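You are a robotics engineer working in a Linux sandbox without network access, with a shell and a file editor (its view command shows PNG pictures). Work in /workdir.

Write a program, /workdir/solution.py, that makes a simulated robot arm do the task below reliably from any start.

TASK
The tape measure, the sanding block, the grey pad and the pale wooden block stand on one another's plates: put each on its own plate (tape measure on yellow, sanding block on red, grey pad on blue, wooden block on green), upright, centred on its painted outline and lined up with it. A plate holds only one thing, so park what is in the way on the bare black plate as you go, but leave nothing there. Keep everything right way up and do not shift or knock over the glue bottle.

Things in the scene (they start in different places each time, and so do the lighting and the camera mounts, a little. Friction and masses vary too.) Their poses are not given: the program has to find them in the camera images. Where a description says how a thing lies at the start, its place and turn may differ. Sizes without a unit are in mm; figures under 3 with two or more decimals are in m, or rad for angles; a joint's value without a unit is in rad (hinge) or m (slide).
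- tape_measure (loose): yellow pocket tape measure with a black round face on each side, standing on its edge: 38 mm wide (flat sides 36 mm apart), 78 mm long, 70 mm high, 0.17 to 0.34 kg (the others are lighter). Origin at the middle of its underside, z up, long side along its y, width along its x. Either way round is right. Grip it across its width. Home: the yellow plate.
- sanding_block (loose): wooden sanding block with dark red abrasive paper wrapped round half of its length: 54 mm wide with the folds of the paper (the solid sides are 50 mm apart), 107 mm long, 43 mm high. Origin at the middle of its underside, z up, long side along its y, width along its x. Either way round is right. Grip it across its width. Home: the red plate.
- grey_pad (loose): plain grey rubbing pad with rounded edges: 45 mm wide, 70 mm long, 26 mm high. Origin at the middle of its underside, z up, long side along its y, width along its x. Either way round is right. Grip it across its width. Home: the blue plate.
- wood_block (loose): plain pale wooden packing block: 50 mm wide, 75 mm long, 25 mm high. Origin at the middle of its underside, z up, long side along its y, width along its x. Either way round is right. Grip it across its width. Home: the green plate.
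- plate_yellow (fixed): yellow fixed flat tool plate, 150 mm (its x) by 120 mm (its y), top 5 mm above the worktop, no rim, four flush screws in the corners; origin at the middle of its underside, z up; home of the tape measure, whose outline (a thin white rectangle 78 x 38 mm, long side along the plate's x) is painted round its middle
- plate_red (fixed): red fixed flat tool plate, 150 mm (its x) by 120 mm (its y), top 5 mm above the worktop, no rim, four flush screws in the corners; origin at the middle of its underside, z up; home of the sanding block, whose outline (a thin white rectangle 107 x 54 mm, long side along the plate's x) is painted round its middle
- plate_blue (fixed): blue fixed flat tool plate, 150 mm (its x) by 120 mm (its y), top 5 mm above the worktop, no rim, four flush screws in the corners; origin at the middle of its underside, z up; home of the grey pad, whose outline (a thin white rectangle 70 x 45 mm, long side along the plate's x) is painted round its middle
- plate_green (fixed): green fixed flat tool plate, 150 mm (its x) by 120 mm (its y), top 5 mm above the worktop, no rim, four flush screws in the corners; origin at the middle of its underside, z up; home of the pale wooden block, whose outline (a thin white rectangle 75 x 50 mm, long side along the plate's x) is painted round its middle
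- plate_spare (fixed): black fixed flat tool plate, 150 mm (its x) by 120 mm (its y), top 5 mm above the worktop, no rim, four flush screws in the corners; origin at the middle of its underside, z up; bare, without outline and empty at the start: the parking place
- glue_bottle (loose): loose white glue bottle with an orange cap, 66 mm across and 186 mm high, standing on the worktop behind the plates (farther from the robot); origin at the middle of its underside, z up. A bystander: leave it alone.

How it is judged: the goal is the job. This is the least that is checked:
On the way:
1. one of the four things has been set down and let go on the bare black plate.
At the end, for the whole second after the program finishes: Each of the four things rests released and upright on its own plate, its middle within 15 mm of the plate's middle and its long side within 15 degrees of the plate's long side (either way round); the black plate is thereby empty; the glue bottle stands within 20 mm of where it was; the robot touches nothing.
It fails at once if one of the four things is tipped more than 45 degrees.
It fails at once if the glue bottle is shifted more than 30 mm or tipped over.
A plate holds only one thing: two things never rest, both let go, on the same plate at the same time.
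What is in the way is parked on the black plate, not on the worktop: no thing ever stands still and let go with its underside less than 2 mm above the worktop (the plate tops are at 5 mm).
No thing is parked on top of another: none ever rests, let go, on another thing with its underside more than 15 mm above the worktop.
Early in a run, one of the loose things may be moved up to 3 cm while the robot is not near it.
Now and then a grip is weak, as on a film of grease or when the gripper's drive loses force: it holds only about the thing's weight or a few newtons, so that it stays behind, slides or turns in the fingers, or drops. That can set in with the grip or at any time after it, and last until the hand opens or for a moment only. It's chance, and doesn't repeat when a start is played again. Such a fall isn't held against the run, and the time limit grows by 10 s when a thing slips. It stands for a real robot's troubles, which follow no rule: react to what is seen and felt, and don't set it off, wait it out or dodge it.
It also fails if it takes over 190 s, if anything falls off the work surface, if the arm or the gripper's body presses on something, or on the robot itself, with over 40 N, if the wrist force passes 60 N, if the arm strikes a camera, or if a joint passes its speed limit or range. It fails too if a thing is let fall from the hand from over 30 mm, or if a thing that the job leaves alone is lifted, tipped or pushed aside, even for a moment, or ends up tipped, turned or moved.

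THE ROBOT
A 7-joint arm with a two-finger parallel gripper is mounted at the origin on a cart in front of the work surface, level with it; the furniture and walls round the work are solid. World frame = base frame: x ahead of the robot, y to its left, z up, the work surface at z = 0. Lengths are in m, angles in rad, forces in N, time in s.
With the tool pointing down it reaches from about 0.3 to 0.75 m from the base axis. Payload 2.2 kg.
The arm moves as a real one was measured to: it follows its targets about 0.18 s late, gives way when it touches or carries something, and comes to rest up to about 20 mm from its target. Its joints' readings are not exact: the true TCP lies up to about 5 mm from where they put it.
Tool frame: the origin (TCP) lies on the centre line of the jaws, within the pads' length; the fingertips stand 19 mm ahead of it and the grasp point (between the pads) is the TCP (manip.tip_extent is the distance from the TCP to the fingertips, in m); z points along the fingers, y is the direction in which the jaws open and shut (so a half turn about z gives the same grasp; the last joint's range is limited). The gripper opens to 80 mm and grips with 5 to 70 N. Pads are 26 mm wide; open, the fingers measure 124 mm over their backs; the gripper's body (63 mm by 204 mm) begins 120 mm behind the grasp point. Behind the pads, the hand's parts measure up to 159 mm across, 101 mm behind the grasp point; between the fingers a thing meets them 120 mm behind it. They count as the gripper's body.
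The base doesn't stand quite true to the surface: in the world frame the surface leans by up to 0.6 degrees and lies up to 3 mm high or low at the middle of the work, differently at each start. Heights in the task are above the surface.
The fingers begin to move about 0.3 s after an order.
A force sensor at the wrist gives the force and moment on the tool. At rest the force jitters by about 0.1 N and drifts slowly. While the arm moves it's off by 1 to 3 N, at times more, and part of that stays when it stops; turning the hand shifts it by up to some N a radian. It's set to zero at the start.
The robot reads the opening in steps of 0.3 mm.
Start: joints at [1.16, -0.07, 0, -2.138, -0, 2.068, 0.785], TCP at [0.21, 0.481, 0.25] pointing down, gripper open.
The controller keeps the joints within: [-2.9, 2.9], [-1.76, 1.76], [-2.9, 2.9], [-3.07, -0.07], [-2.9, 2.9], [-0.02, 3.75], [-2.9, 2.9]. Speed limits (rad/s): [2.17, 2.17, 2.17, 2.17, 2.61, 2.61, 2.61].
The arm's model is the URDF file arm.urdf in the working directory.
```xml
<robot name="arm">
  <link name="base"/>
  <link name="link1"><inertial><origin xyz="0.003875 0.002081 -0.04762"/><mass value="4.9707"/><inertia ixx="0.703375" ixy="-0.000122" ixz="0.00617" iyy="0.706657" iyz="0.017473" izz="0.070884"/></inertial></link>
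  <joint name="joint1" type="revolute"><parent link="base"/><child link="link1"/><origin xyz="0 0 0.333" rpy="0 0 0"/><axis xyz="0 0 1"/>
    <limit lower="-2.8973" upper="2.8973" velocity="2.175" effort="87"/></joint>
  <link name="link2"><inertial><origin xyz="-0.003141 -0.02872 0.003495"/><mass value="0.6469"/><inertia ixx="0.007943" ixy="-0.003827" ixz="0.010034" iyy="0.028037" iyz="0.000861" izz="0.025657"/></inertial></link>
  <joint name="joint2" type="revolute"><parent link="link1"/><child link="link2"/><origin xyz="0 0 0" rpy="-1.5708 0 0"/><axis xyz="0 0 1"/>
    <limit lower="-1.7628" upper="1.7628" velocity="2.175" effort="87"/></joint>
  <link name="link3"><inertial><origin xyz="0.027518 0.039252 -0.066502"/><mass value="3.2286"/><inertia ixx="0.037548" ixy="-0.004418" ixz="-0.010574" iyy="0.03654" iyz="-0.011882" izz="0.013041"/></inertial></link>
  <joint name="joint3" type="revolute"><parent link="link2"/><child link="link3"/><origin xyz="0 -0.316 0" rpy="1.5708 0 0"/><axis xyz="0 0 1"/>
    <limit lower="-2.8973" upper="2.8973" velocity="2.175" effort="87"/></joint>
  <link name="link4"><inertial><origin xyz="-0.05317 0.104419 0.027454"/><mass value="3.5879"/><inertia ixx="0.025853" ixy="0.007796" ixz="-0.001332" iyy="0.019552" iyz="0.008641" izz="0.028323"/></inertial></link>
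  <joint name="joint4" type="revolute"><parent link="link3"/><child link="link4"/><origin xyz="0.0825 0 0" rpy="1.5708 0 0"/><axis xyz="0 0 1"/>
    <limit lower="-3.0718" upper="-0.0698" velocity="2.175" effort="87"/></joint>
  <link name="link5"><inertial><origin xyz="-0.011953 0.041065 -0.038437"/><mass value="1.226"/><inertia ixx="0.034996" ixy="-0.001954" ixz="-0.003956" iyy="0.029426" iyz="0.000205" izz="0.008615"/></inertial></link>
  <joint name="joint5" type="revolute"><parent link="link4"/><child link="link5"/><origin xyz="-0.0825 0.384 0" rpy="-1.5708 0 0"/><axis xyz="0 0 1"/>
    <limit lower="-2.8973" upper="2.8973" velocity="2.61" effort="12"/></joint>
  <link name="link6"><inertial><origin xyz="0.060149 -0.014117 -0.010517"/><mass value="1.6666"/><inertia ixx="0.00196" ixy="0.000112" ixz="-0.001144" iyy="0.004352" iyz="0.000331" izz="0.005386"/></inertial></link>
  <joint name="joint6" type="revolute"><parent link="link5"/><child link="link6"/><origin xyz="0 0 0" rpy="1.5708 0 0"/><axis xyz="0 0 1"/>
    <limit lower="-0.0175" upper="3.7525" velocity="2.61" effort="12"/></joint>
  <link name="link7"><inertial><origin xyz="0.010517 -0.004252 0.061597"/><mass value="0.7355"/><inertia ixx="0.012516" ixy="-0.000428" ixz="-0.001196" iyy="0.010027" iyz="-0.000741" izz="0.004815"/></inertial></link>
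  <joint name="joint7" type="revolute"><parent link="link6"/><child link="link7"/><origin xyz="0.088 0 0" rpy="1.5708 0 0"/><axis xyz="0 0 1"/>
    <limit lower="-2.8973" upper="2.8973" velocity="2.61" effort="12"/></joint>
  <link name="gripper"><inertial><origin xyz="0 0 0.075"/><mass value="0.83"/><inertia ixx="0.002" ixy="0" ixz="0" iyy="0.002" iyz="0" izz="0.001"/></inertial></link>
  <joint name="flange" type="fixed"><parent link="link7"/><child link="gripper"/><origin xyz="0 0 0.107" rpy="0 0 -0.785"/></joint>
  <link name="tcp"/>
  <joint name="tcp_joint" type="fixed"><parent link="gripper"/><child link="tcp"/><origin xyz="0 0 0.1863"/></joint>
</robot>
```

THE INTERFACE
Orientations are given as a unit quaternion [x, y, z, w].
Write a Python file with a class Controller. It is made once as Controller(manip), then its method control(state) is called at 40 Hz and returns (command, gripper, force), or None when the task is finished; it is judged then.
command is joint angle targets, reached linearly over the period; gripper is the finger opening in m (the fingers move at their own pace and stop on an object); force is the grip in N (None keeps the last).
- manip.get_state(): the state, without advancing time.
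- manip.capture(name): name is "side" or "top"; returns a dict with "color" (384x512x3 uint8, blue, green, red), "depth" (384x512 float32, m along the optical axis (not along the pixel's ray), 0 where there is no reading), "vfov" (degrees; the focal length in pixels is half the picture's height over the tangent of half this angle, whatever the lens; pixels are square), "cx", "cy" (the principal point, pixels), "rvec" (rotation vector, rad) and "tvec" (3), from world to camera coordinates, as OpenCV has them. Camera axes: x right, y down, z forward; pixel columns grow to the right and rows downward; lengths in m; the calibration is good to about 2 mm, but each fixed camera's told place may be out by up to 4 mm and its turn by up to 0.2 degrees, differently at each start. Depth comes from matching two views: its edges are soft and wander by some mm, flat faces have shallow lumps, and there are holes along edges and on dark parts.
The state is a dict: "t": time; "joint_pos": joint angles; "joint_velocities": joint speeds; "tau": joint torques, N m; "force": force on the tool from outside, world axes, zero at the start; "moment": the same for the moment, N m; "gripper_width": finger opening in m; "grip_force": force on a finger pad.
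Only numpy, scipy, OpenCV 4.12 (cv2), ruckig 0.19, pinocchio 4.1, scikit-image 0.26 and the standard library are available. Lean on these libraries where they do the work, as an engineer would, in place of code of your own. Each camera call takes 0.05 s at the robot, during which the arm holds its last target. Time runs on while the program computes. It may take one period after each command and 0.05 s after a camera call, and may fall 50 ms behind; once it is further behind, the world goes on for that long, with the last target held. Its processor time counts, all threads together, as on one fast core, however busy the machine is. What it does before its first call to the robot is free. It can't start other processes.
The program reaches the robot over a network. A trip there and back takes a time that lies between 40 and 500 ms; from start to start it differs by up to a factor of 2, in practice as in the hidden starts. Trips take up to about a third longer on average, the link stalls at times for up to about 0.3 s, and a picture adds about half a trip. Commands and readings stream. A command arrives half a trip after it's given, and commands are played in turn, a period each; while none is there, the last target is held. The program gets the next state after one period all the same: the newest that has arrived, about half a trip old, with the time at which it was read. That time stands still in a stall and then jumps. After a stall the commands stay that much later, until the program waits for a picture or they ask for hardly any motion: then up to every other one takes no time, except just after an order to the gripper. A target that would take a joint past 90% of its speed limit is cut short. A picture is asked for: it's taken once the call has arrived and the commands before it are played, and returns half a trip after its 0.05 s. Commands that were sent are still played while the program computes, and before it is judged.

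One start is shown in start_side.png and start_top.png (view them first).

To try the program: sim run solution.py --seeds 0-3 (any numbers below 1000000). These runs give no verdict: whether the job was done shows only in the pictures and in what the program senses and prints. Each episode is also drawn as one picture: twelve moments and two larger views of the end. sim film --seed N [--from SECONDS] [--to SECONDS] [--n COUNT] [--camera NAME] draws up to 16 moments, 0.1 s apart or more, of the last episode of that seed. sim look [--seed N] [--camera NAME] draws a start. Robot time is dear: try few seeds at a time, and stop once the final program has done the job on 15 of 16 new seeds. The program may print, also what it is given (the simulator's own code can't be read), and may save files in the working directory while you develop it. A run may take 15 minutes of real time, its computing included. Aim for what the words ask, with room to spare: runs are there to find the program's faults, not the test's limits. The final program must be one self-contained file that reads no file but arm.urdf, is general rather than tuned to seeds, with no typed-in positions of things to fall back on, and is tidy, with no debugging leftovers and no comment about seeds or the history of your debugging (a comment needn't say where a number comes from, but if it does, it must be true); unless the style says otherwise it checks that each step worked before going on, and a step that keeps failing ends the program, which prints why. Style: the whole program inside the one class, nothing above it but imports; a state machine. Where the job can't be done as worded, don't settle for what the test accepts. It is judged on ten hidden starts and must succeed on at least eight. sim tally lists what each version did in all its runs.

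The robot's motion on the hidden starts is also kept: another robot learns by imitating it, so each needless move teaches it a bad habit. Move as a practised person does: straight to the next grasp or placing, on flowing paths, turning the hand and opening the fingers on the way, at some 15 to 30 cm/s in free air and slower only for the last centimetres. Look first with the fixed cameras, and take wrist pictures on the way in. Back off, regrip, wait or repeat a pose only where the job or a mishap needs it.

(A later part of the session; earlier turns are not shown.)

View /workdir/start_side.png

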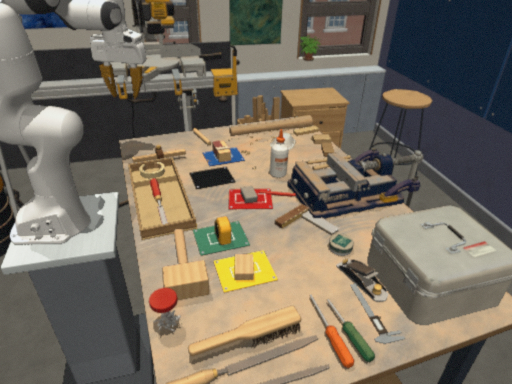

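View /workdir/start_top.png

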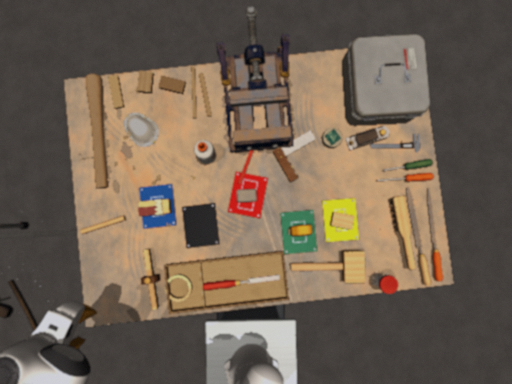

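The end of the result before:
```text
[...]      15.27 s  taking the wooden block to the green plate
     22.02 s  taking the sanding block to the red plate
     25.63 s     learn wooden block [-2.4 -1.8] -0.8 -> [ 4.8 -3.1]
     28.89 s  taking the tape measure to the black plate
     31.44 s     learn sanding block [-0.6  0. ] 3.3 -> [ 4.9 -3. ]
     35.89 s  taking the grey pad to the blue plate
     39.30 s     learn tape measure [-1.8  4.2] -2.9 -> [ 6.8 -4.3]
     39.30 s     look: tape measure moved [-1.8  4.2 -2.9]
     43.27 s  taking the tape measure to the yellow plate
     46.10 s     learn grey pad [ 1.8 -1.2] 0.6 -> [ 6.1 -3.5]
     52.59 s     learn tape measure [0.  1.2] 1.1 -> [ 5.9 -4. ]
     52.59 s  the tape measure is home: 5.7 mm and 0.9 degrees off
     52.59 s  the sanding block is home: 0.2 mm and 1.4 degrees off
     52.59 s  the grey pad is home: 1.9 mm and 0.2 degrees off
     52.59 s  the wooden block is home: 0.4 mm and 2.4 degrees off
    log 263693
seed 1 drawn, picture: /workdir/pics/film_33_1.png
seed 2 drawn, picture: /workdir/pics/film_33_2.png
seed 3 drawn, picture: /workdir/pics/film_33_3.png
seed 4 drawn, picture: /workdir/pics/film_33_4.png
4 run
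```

```bash
cd /workdir; python3 rp.py 260805 2 24; cp p.png p0.png; python3 rp.py 263693 9 24; sim tally
```

View /workdir/p0.png

View /workdir/pics/film_33_3.png

```text
version 1, grab.py: 6 runs, on seeds 0-5; peak wrist force 0 N, highest fall 0 mm, largest shift of a thing to be left alone 0 mm
version 2, grab.py: 20 runs, on seeds 6-25; peak wrist force 0 N, highest fall 0 mm, largest shift of a thing to be left alone 0 mm
version 3, mv.py: 2 runs, on seeds 0-1; peak wrist force 2 N, highest fall 0 mm, largest shift of a thing to be left alone 0 mm
version 4, dev.py: 1 runs, on seeds 0; peak wrist force 9 N, highest fall 0 mm, largest shift of a thing to be left alone 0 mm
version 5, dev.py: 4 runs, on seeds 1-4; peak wrist force 14 N, highest fall 6 mm, largest shift of a thing to be left alone 0 mm
The program as it stands hasn't run.
```

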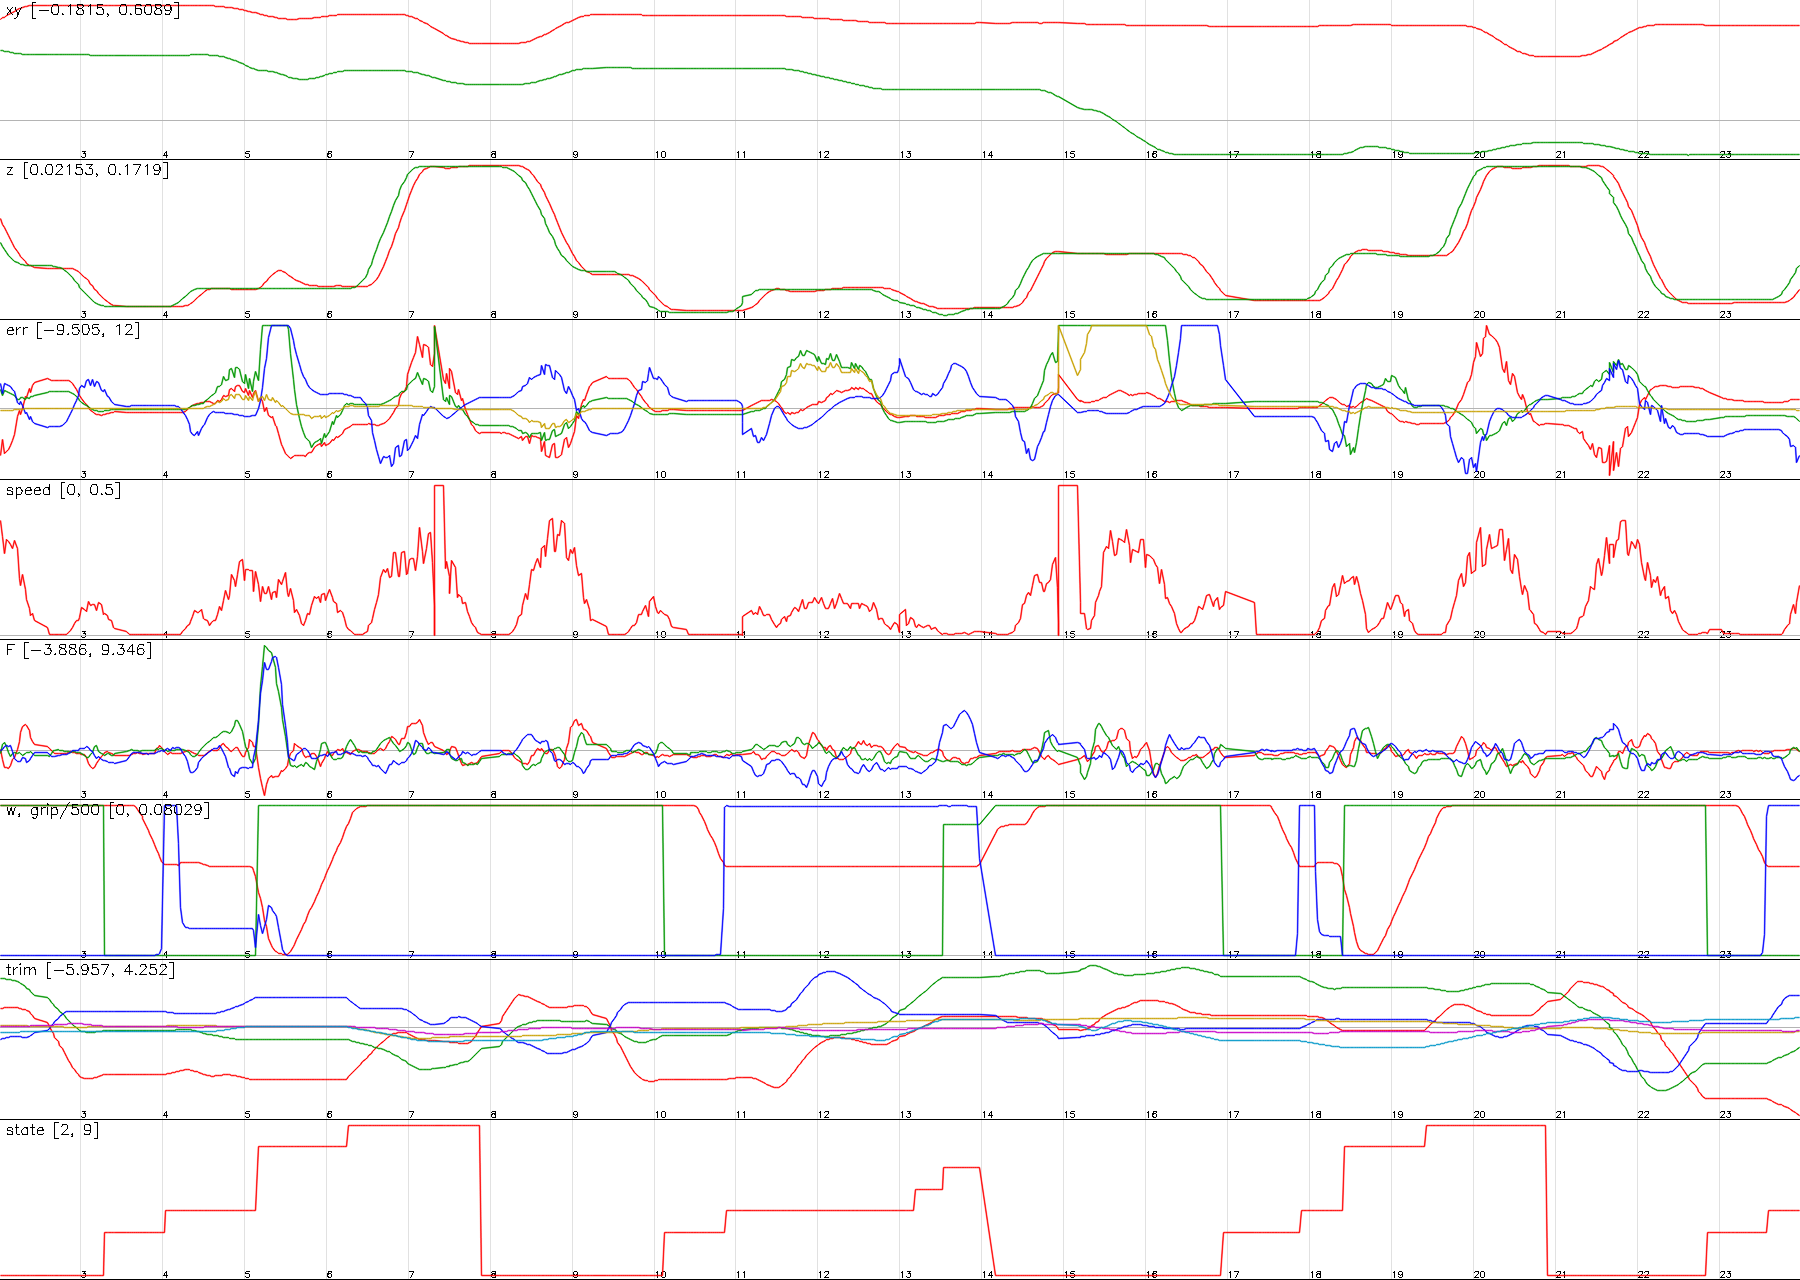

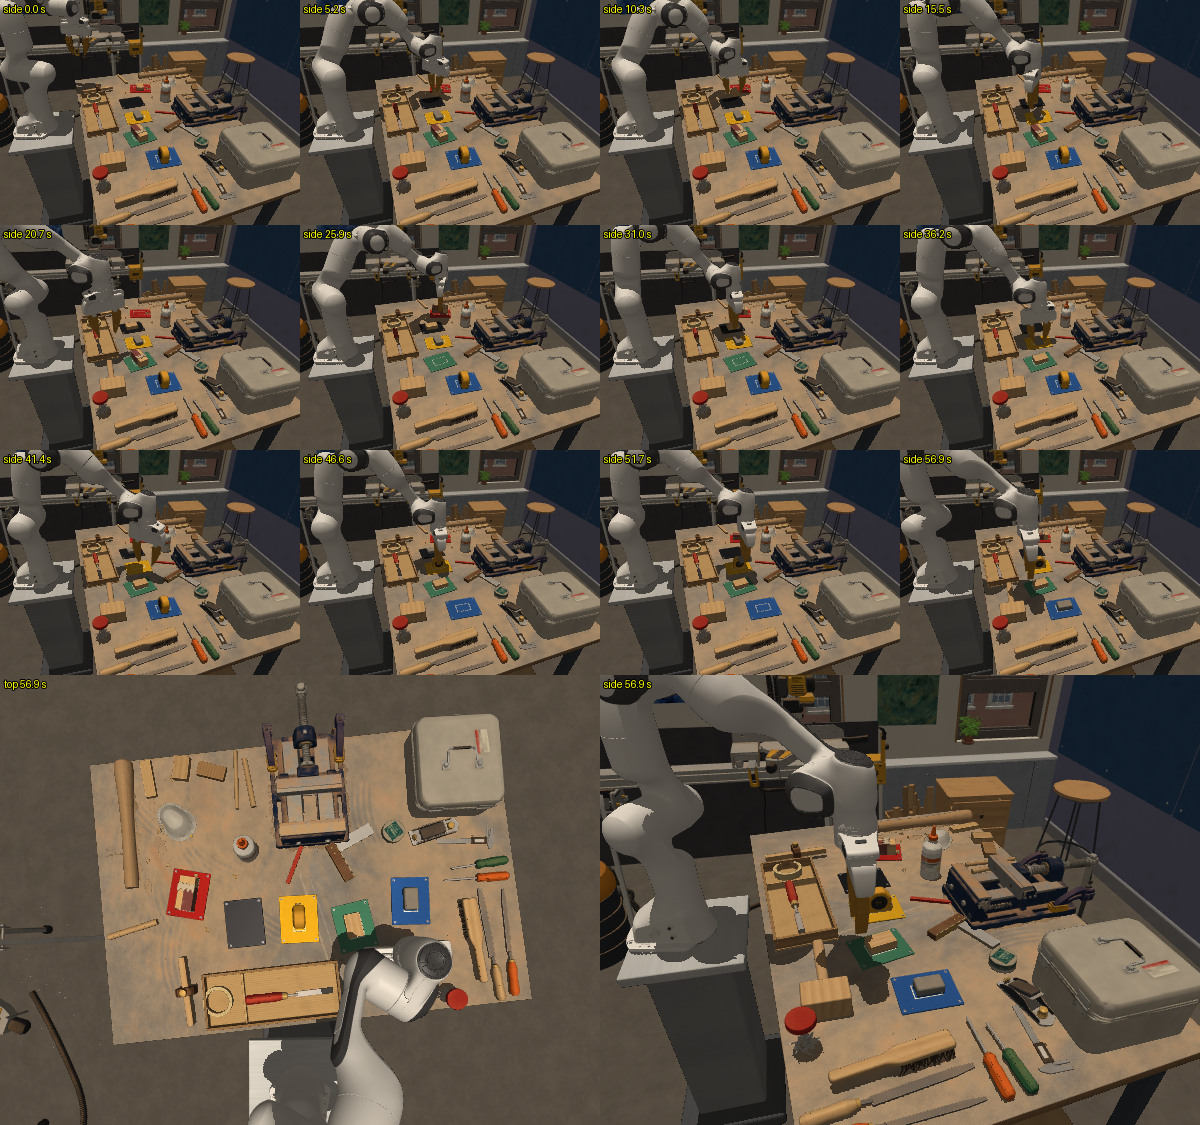

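```bash
cd /workdir; cat > rs.py <<'E'
import sys,pickle,numpy as np
np.set_printoptions(precision=1,suppress=True,linewidth=190,sign=' ',floatmode='fixed')
for i in sys.argv[1:]:
    L,P=pickle.load(open('data/r%s.pkl'%i,'rb'));print(i,'cpu p50/p99',np.percentile([l['cpu'] for l in L],[50,99])*1e3)
    for k,(a,b) in enumerate(zip(L,L[1:])):
        e=lambda l:(l['hand']-l['goal'])*[1e3,1e3,1e3,57]
        if a['state']=='grip' and b['state']!='grip': print('  %5.1f grip  '%a['t'],e(a),'z %.1f w %.1f'%(a['hand'][2]*1e3,a['gripper_width']*1e3),'F',a['F'],'tilt',a['R'][:2,2]*57)
        if a['state']=='touch_down' and b['state']=='release':
            j=k+1
            while L[j+1]['state']=='release': j+=1
            print('  %5.1f place '%a['t'],e(a),'z %.1f'%(a['hand'][2]*1e3),'F',a['F'],'then',e(L[j]),'tilt',a['R'][:2,2]*57,'trim',a['trim'][:3]*1e3)
    w=[(round(l['t'],2),round(l['grip_force'],1)) for l in L if l['state'] in('carry','touch_down') and l['grip_force']<30]
    print('  weak',w[:1],w[-1:],len(w))
E
python3 rs.py 260785 263774 260805 263693
```

View /workdir/p.png

```text
260785 cpu p50/p99 [  0.0  27.6]
    3.9 grip   [ 0.4 -0.4 -0.3  0.0] z 30.1 w 48.0 F [ 0.5  0.7 -0.0] tilt [ 0.0  0.0]
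    6.8 place  [ 0.9 -0.4  0.9 -0.0] z 30.1 F [-2.2  0.0  1.6] then [ 1.2 -0.5  0.0 -0.0] tilt [-0.0  0.0] trim [ 1.6  2.1 -2.2]
   11.1 grip   [ 0.0  1.1 -0.4 -0.5] z 49.9 w 34.3 F [ 0.6  0.6 -0.2] tilt [ 0.0  0.0]
   15.0 place  [ 3.6  0.4  8.6  0.1] z 49.4 F [-2.0 -0.5  1.9] then [ 3.5  0.4 -0.4  0.1] tilt [ 0.2  0.1] trim [-2.4 -1.0 -2.1]
   19.1 grip   [-0.1  1.5 -2.4  0.1] z 27.7 w 42.4 F [-1.8  1.4 -0.0] tilt [ 0.1  0.0]
   21.3 place  [ 0.6 -1.0  2.3  0.2] z 28.7 F [-1.5  0.7  1.5] then [ 1.1 -1.2  0.4  0.2] tilt [-0.1  0.1] trim [ 0.5  1.2 -1.7]
   25.7 grip   [ 1.1  0.6 -1.5 -0.1] z 37.3 w 48.0 F [-1.6  1.9  0.1] tilt [-0.1 -0.1]
   28.1 place  [ 1.2 -4.4  5.9  1.3] z 37.0 F [-1.8  0.3  1.9] then [ 2.5 -2.9  0.1  0.5] tilt [-0.2 -0.0] trim [ 0.4  3.0 -1.5]
   31.4 grip   [ 0.2  1.5 -0.9  0.2] z 29.7 w 48.6 F [-1.3  0.2  0.0] tilt [ 0.0 -0.0]
   33.9 place  [ 0.8  0.1  4.8 -0.1] z 29.4 F [-1.9 -0.2  1.9] then [ 1.5  0.3  0.1 -0.1] tilt [ 0.1  0.0] trim [ 1.2 -0.3 -1.6]
  weak [] [] 0
263774 cpu p50/p99 [ 0.0  7.5]
    4.3 grip   [-0.2 -0.1 -0.0 -0.0] z 33.0 w 48.0 F [-0.2 -0.1 -0.0] tilt [ 0.1  0.0]
    6.7 place  [ 2.7 -0.7  9.6 -0.4] z 35.4 F [-0.7  0.2  2.0] then [ 3.2 -0.2  0.1 -0.4] tilt [-0.0 -0.0] trim [-2.1  2.4 -0.9]
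   11.7 grip   [ 0.9 -0.3 -1.8 -0.0] z 49.4 w 34.3 F [-0.0  0.1  0.1] tilt [ 0.0  0.0]
   14.4 place  [ 3.1  2.0  9.3  0.5] z 50.7 F [-0.9  0.6  1.8] then [ 3.3  1.3 -0.1  0.0] tilt [ 0.3  0.1] trim [-0.6 -0.8 -1.1]
   18.7 grip   [ 0.1  0.4 -3.1 -0.5] z 26.6 w 42.1 F [ 0.2  0.2 -0.1] tilt [-0.1  0.1]
   21.5 place  [ 1.4  1.5  9.6 -0.8] z 27.4 F [-1.0 -0.4  1.2] then [ 2.1  1.5  0.1  0.0] tilt [ 0.3  0.0] trim [-2.8 -1.6  0.2]
   25.7 grip   [ 1.2 -1.1 -1.4 -0.4] z 34.8 w 48.0 F [-1.1  0.0 -0.3] tilt [ 0.0  0.0]
   28.4 place  [  0.0   1.8  12.3   0.8] z 35.2 F [-0.8 -0.0  1.6] then [ 0.6 -0.7  0.0  0.0] tilt [ 0.1 -0.1] trim [-0.7 -3.9 -0.0]
   33.5 grip   [ 2.5 -1.6 -3.2 -0.0] z 31.7 w 48.6 F [-0.7 -0.2  0.0] tilt [-0.2 -0.4]
   37.3 place  [ 3.3  1.1  9.7 -0.1] z 26.7 F [-1.0  0.0  1.9] then [ 4.6  0.2  0.1 -0.1] tilt [ 0.2  0.1] trim [ 0.4  1.1 -0.3]
  weak [] [] 0
260805 cpu p50/p99 [  0.0  11.9]
    4.0 grip   [-0.5 -0.2  0.4 -0.0] z 30.3 w 48.3 F [-0.1  0.1 -0.0] tilt [-0.1 -0.1]
   10.9 grip   [-0.3 -0.8  1.2  0.0] z 25.7 w 48.0 F [-0.5 -0.0 -0.6] tilt [-0.1 -0.1]
   13.5 place  [-0.9 -1.8  6.1 -0.7] z 28.0 F [-0.0 -0.9  1.7] then [ 0.0 -0.7  1.1 -0.1] tilt [ 0.1 -0.1] trim [ 0.7  3.4  0.9]
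   17.9 grip   [ 0.1  1.0 -1.1  0.4] z 35.9 w 47.6 F [-0.3 -0.6  0.1] tilt [-0.1  0.2]
   23.6 grip   [ 0.9 -1.0 -3.0 -0.2] z 34.0 w 48.0 F [-0.3 -0.6 -0.0] tilt [-0.1 -0.1]
   26.7 place  [ 2.4 -2.2  7.0 -0.3] z 37.9 F [-0.2 -0.7  1.7] then [ 2.2 -0.9  0.1 -0.2] tilt [ 0.2 -0.1] trim [-2.5  2.7 -0.7]
   30.2 grip   [ 0.7  0.9  1.4  0.2] z 30.5 w 48.0 F [ 0.2 -0.6  0.1] tilt [ 0.2  0.2]
   32.6 place  [-0.1  3.3  4.9  0.0] z 29.3 F [-0.7 -0.4  1.7] then [ 1.2  2.9  0.2  0.0] tilt [-0.0  0.1] trim [ 2.1  2.1  0.3]
   36.4 grip   [ 0.2 -0.3 -0.4 -0.3] z 28.9 w 41.5 F [ 0.0  0.2 -0.2] tilt [ 0.2  0.1]
   39.0 place  [-0.2  0.0  7.9 -0.3] z 29.4 F [-0.7 -0.6  1.0] then [ 2.7  1.0  0.1 -0.1] tilt [-0.2 -0.2] trim [ 1.2 -1.2 -0.6]
   44.1 grip   [-0.0 -1.0 -1.1  0.3] z 48.6 w 34.3 F [-0.8  0.2 -0.3] tilt [ 0.1  0.0]
   46.9 place  [ 1.0  1.4  7.7 -0.1] z 47.9 F [-0.6  0.1  1.9] then [ 1.4  0.1 -0.1  0.1] tilt [ 0.4  0.0] trim [ 1.9 -2.3 -1.8]
   50.3 grip   [ 0.3 -2.2 -1.7 -0.2] z 27.5 w 42.1 F [ 0.1 -0.4  0.1] tilt [ 0.1  0.0]
   53.3 place  [ 2.5  0.7  3.6  0.0] z 27.5 F [ 0.2  0.1  0.9] then [ 2.8  0.5  0.2  0.0] tilt [-0.0 -0.0] trim [-0.4  1.2 -0.8]
  weak [(4.19, 29.8)] [(18.4, 0.0)] 53
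263693 cpu p50/p99 [  0.0  10.1]
    4.2 grip   [-0.3 -0.6 -0.6 -0.1] z 38.7 w 47.6 F [ 0.8  0.0 -0.2] tilt [ 0.0  0.0]
    7.8 place  [ 2.9 -1.4  7.2 -0.0] z 40.1 F [-0.3  1.8  2.0] then [ 3.3 -1.6  0.0 -0.0] tilt [ 0.0  0.0] trim [-1.0  1.7 -2.5]
   12.3 grip   [ 0.2 -0.5 -1.9  0.1] z 30.1 w 48.6 F [ 0.5  0.1 -0.0] tilt [ 0.1 -0.1]
   18.3 grip   [-3.0 -0.1 -1.6  0.0] z 30.5 w 48.6 F [ 0.6 -0.4 -0.2] tilt [-0.2  0.0]
   21.4 place  [ 2.7  0.6  5.8 -0.0] z 30.2 F [-0.7  1.1  1.5] then [ 3.0  0.8  0.2 -0.0] tilt [ 0.1 -0.0] trim [-1.0  0.8 -0.3]
   26.2 grip   [ 2.6 -1.9 -3.0  0.2] z 37.2 w 48.0 F [-0.1  1.4  0.4] tilt [-0.0  0.1]
   28.3 place  [-1.4  4.0  3.0 -0.3] z 36.5 F [-0.3  1.3 -0.9] then [ 0.4  1.2  0.2 -0.5] tilt [-0.0  0.0] trim [ 1.7 -0.4 -1.2]
   32.2 grip   [ 0.4 -0.9 -0.5  0.4] z 51.0 w 34.0 F [ 1.0  1.3 -0.7] tilt [-0.1  0.0]
   35.0 place  [ 3.0 -1.6 12.4 -0.0] z 52.5 F [ 0.1  1.9  1.5] then [ 2.7 -2.3  0.0 -0.1] tilt [ 0.2 -0.1] trim [-5.2 -1.3  1.5]
   40.3 grip   [ 1.6  1.1 -2.4  0.2] z 29.0 w 41.5 F [ 0.6 -0.1  1.3] tilt [-0.2 -0.1]
   42.7 place  [-1.7 -0.8  3.6 -0.8] z 29.1 F [-0.5  0.5  1.8] then [-1.1 -0.6  0.2 -0.4] tilt [-0.2  0.0] trim [ 2.5  3.6 -1.3]
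   46.8 grip   [ 0.7  0.2 -1.1 -0.1] z 51.1 w 34.3 F [ 0.5  1.5  0.2] tilt [ 0.1  0.1]
   50.2 place  [ 4.0  0.8  8.7 -0.1] z 49.9 F [-0.9  0.8  2.0] then [ 5.3  0.8 -2.9 -0.2] tilt [ 0.0 -0.1] trim [-0.4 -3.1 -4.9]
  weak [(12.46, 16.6)] [(12.84, 0.0)] 16
```

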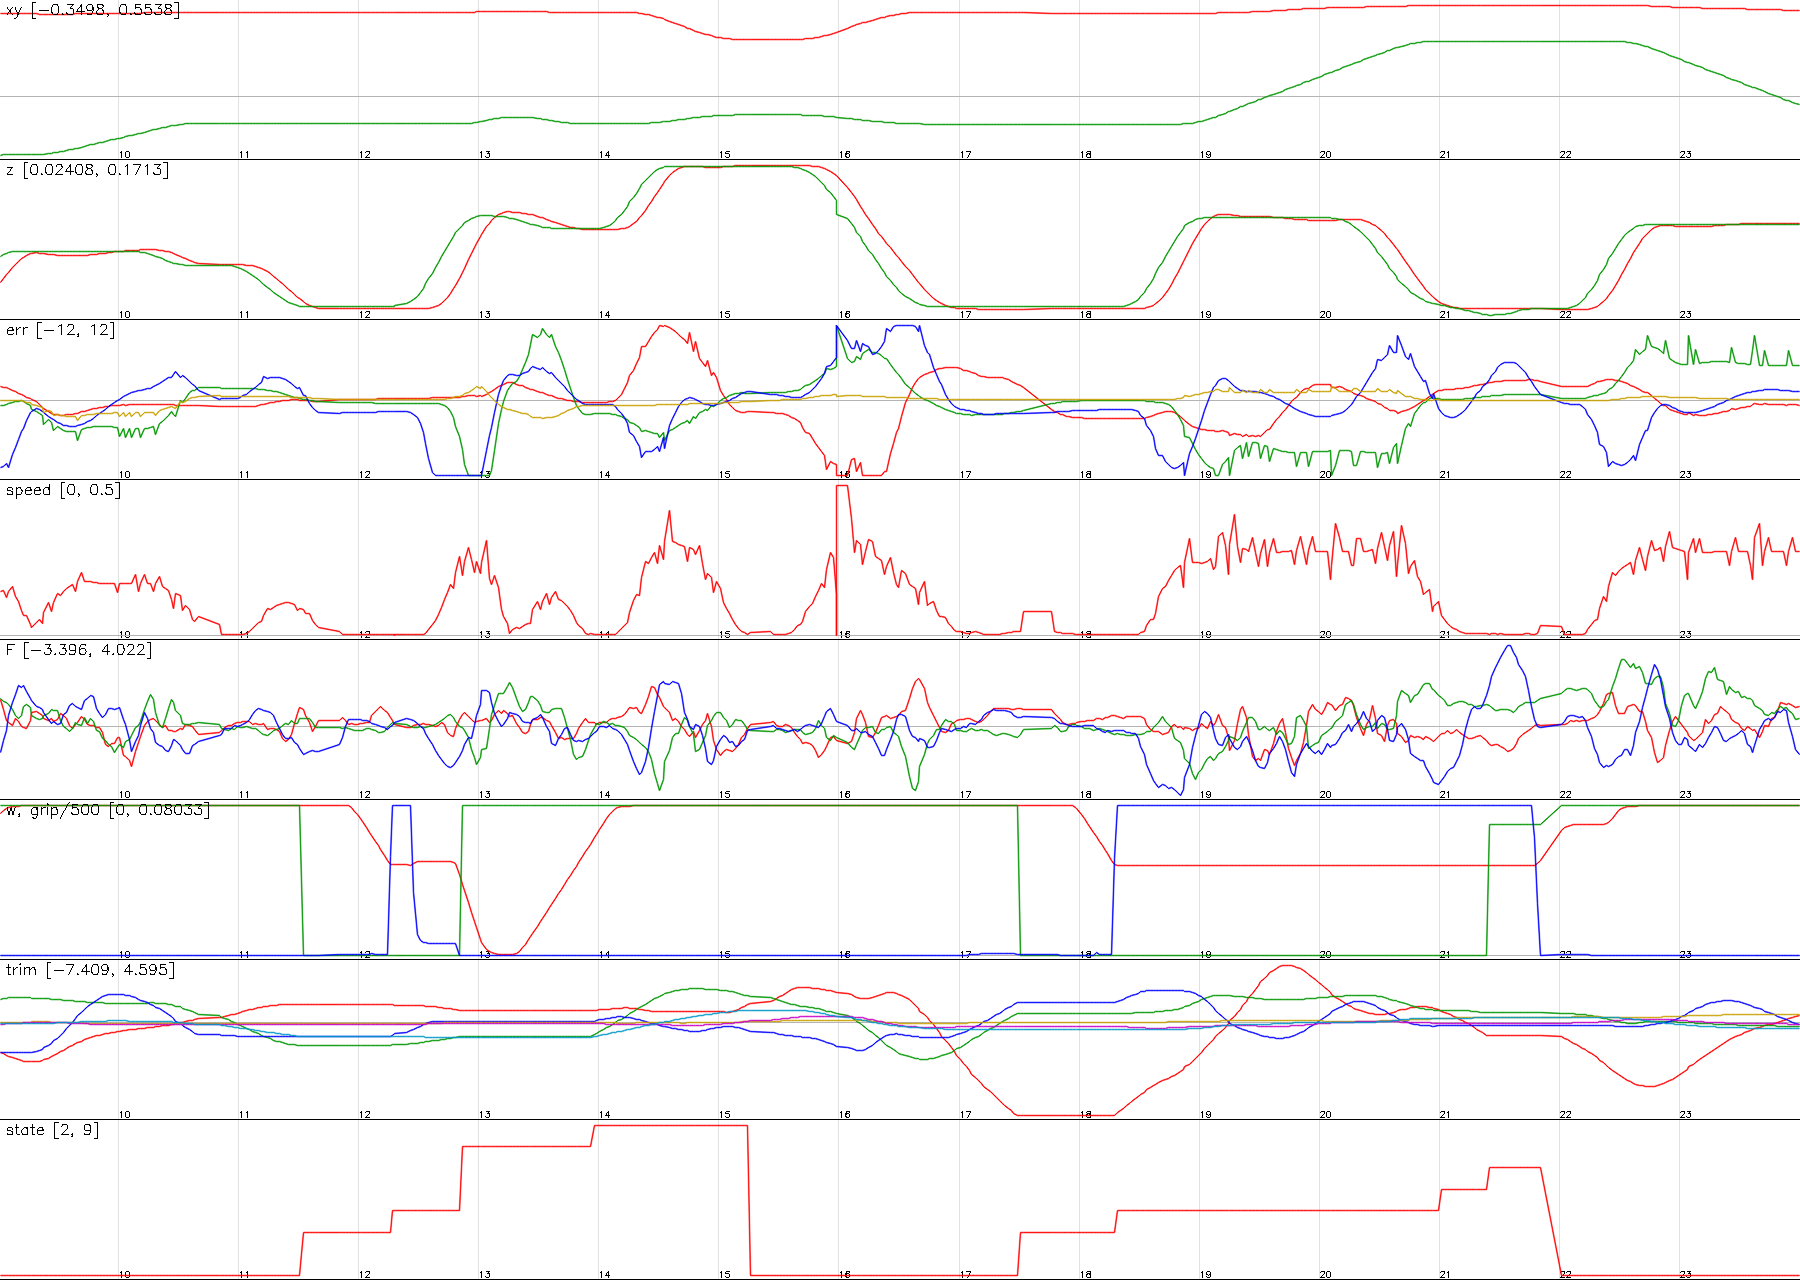

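```bash
cd /workdir; cat > an4.py <<'E'
import numpy as np,pickle,glob,pinocchio as pin
from scipy.signal import savgol_filter as sg
np.set_printoptions(precision=3,suppress=True,linewidth=170)
M=pin.buildModelFromUrdf('arm.urdf');D=M.createData();f=M.getFrameId('tcp')
for fn in sorted(glob.glob('data/r*')):
    L,P=pickle.load(open(fn,'rb'));L=[l for l,p in zip(L[1:],L) if l['t']>p['t']]
    t=np.array([l['t'] for l in L]);q=np.array([s['joint_pos'] for s in L]);v=np.array([s['joint_velocities'] for s in L]);tau=np.array([s['tau'] for s in L]);a=sg(np.gradient(v,t,axis=0),5,2,axis=0)
    ok=np.array([l['state'] in('approach','withdraw') for l in L])&(np.gradient(t)<.04)
    Y=np.array([tau[i]-pin.rnea(M,D,q[i],v[i],a[i]) for i in range(len(q))]);Jz=np.array([pin.computeFrameJacobian(M,D,x,f,pin.LOCAL_WORLD_ALIGNED)[2] for x in q])
    print(fn)
    for j in range(7):
        m=ok&(abs(v[:,j])>.015)
        if m.sum()<15: print('  ',j,'few',m.sum(),np.percentile(Y[ok,j],[1,99]));continue
        A=np.c_[np.sign(v[m,j]),v[m,j],a[m,j],np.ones(m.sum()),Jz[m,j]-Jz[m,j].mean() if j in(1,3) else 0*v[m,j]];x=np.linalg.lstsq(A,Y[m,j],rcond=None)[0];print('  ',j,m.sum(),x,'%.2f %.3f'%(Jz[m,j].mean(),np.std(A@x-Y[m,j])))
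E
python3 an4.py
```

```text
data/r260785.pkl
   0 305 [0.77  0.386 0.178 0.027 0.   ] 0.00 0.112
   1 464 [ 1.103  0.167  0.32  -1.906  3.412] -0.56 0.169
   2 few 0 [-0.522  0.796]
   3 380 [0.937 0.026 0.116 0.87  1.992] 0.41 0.090
   4 few 0 [-0.355  0.32 ]
   5 420 [0.748 0.149 0.036 0.067 0.   ] 0.09 0.075
   6 328 [0.444 0.04  0.042 0.003 0.   ] -0.00 0.029
data/r260805.pkl
   0 386 [0.772 0.327 0.092 0.056 0.   ] 0.00 0.266
   1 729 [ 1.131  0.085  0.3   -2.196  1.847] -0.56 0.212
   2 few 10 [-0.85   1.138]
   3 608 [0.901 0.131 0.109 0.672 5.021] 0.42 0.102
   4 21 [ 0.791 -1.722  0.075  0.16   0.   ] 0.00 0.022
   5 591 [0.76  0.05  0.039 0.03  0.   ] 0.09 0.056
   6 432 [0.441 0.049 0.042 0.004 0.   ] -0.00 0.030
data/r263693.pkl
   0 430 [0.788 0.381 0.178 0.091 0.   ] 0.00 0.111
   1 714 [ 1.121  0.091  0.315 -1.939  2.248] -0.56 0.177
   2 few 7 [-0.617  0.887]
   3 609 [0.913 0.057 0.125 0.824 3.639] 0.42 0.101
   4 few 0 [-0.252  0.836]
   5 584 [0.756 0.076 0.034 0.051 0.   ] 0.09 0.061
   6 479 [ 0.433  0.049  0.042 -0.003  0.   ] 0.00 0.030
data/r263774.pkl
   0 341 [ 0.883  0.172  0.121 -0.1    0.   ] 0.00 0.189
   1 503 [ 1.145  0.159  0.299 -2.136  2.924] -0.57 0.169
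   2 few 3 [-0.915  1.015]
   3 431 [0.905 0.085 0.107 0.792 3.64 ] 0.42 0.100
   4 few 0 [-0.565  0.51 ]
   5 439 [ 0.764 -0.028  0.035  0.062  0.   ] 0.09 0.077
   6 346 [0.437 0.048 0.043 0.009 0.   ] -0.00 0.030
data/r9911702.pkl
   0 453 [ 0.689  0.609  0.083 -0.16   0.   ] 0.00 0.200
   1 638 [ 1.213  0.039  0.297 -2.142  2.721] -0.61 0.199
   2 few 1 [-0.785  0.762]
   3 543 [0.927 0.034 0.118 0.812 3.096] 0.43 0.091
   4 few 0 [-0.152  0.661]
   5 547 [0.765 0.037 0.035 0.036 0.   ] 0.09 0.059
   6 468 [0.454 0.037 0.045 0.009 0.   ] -0.00 0.031
```

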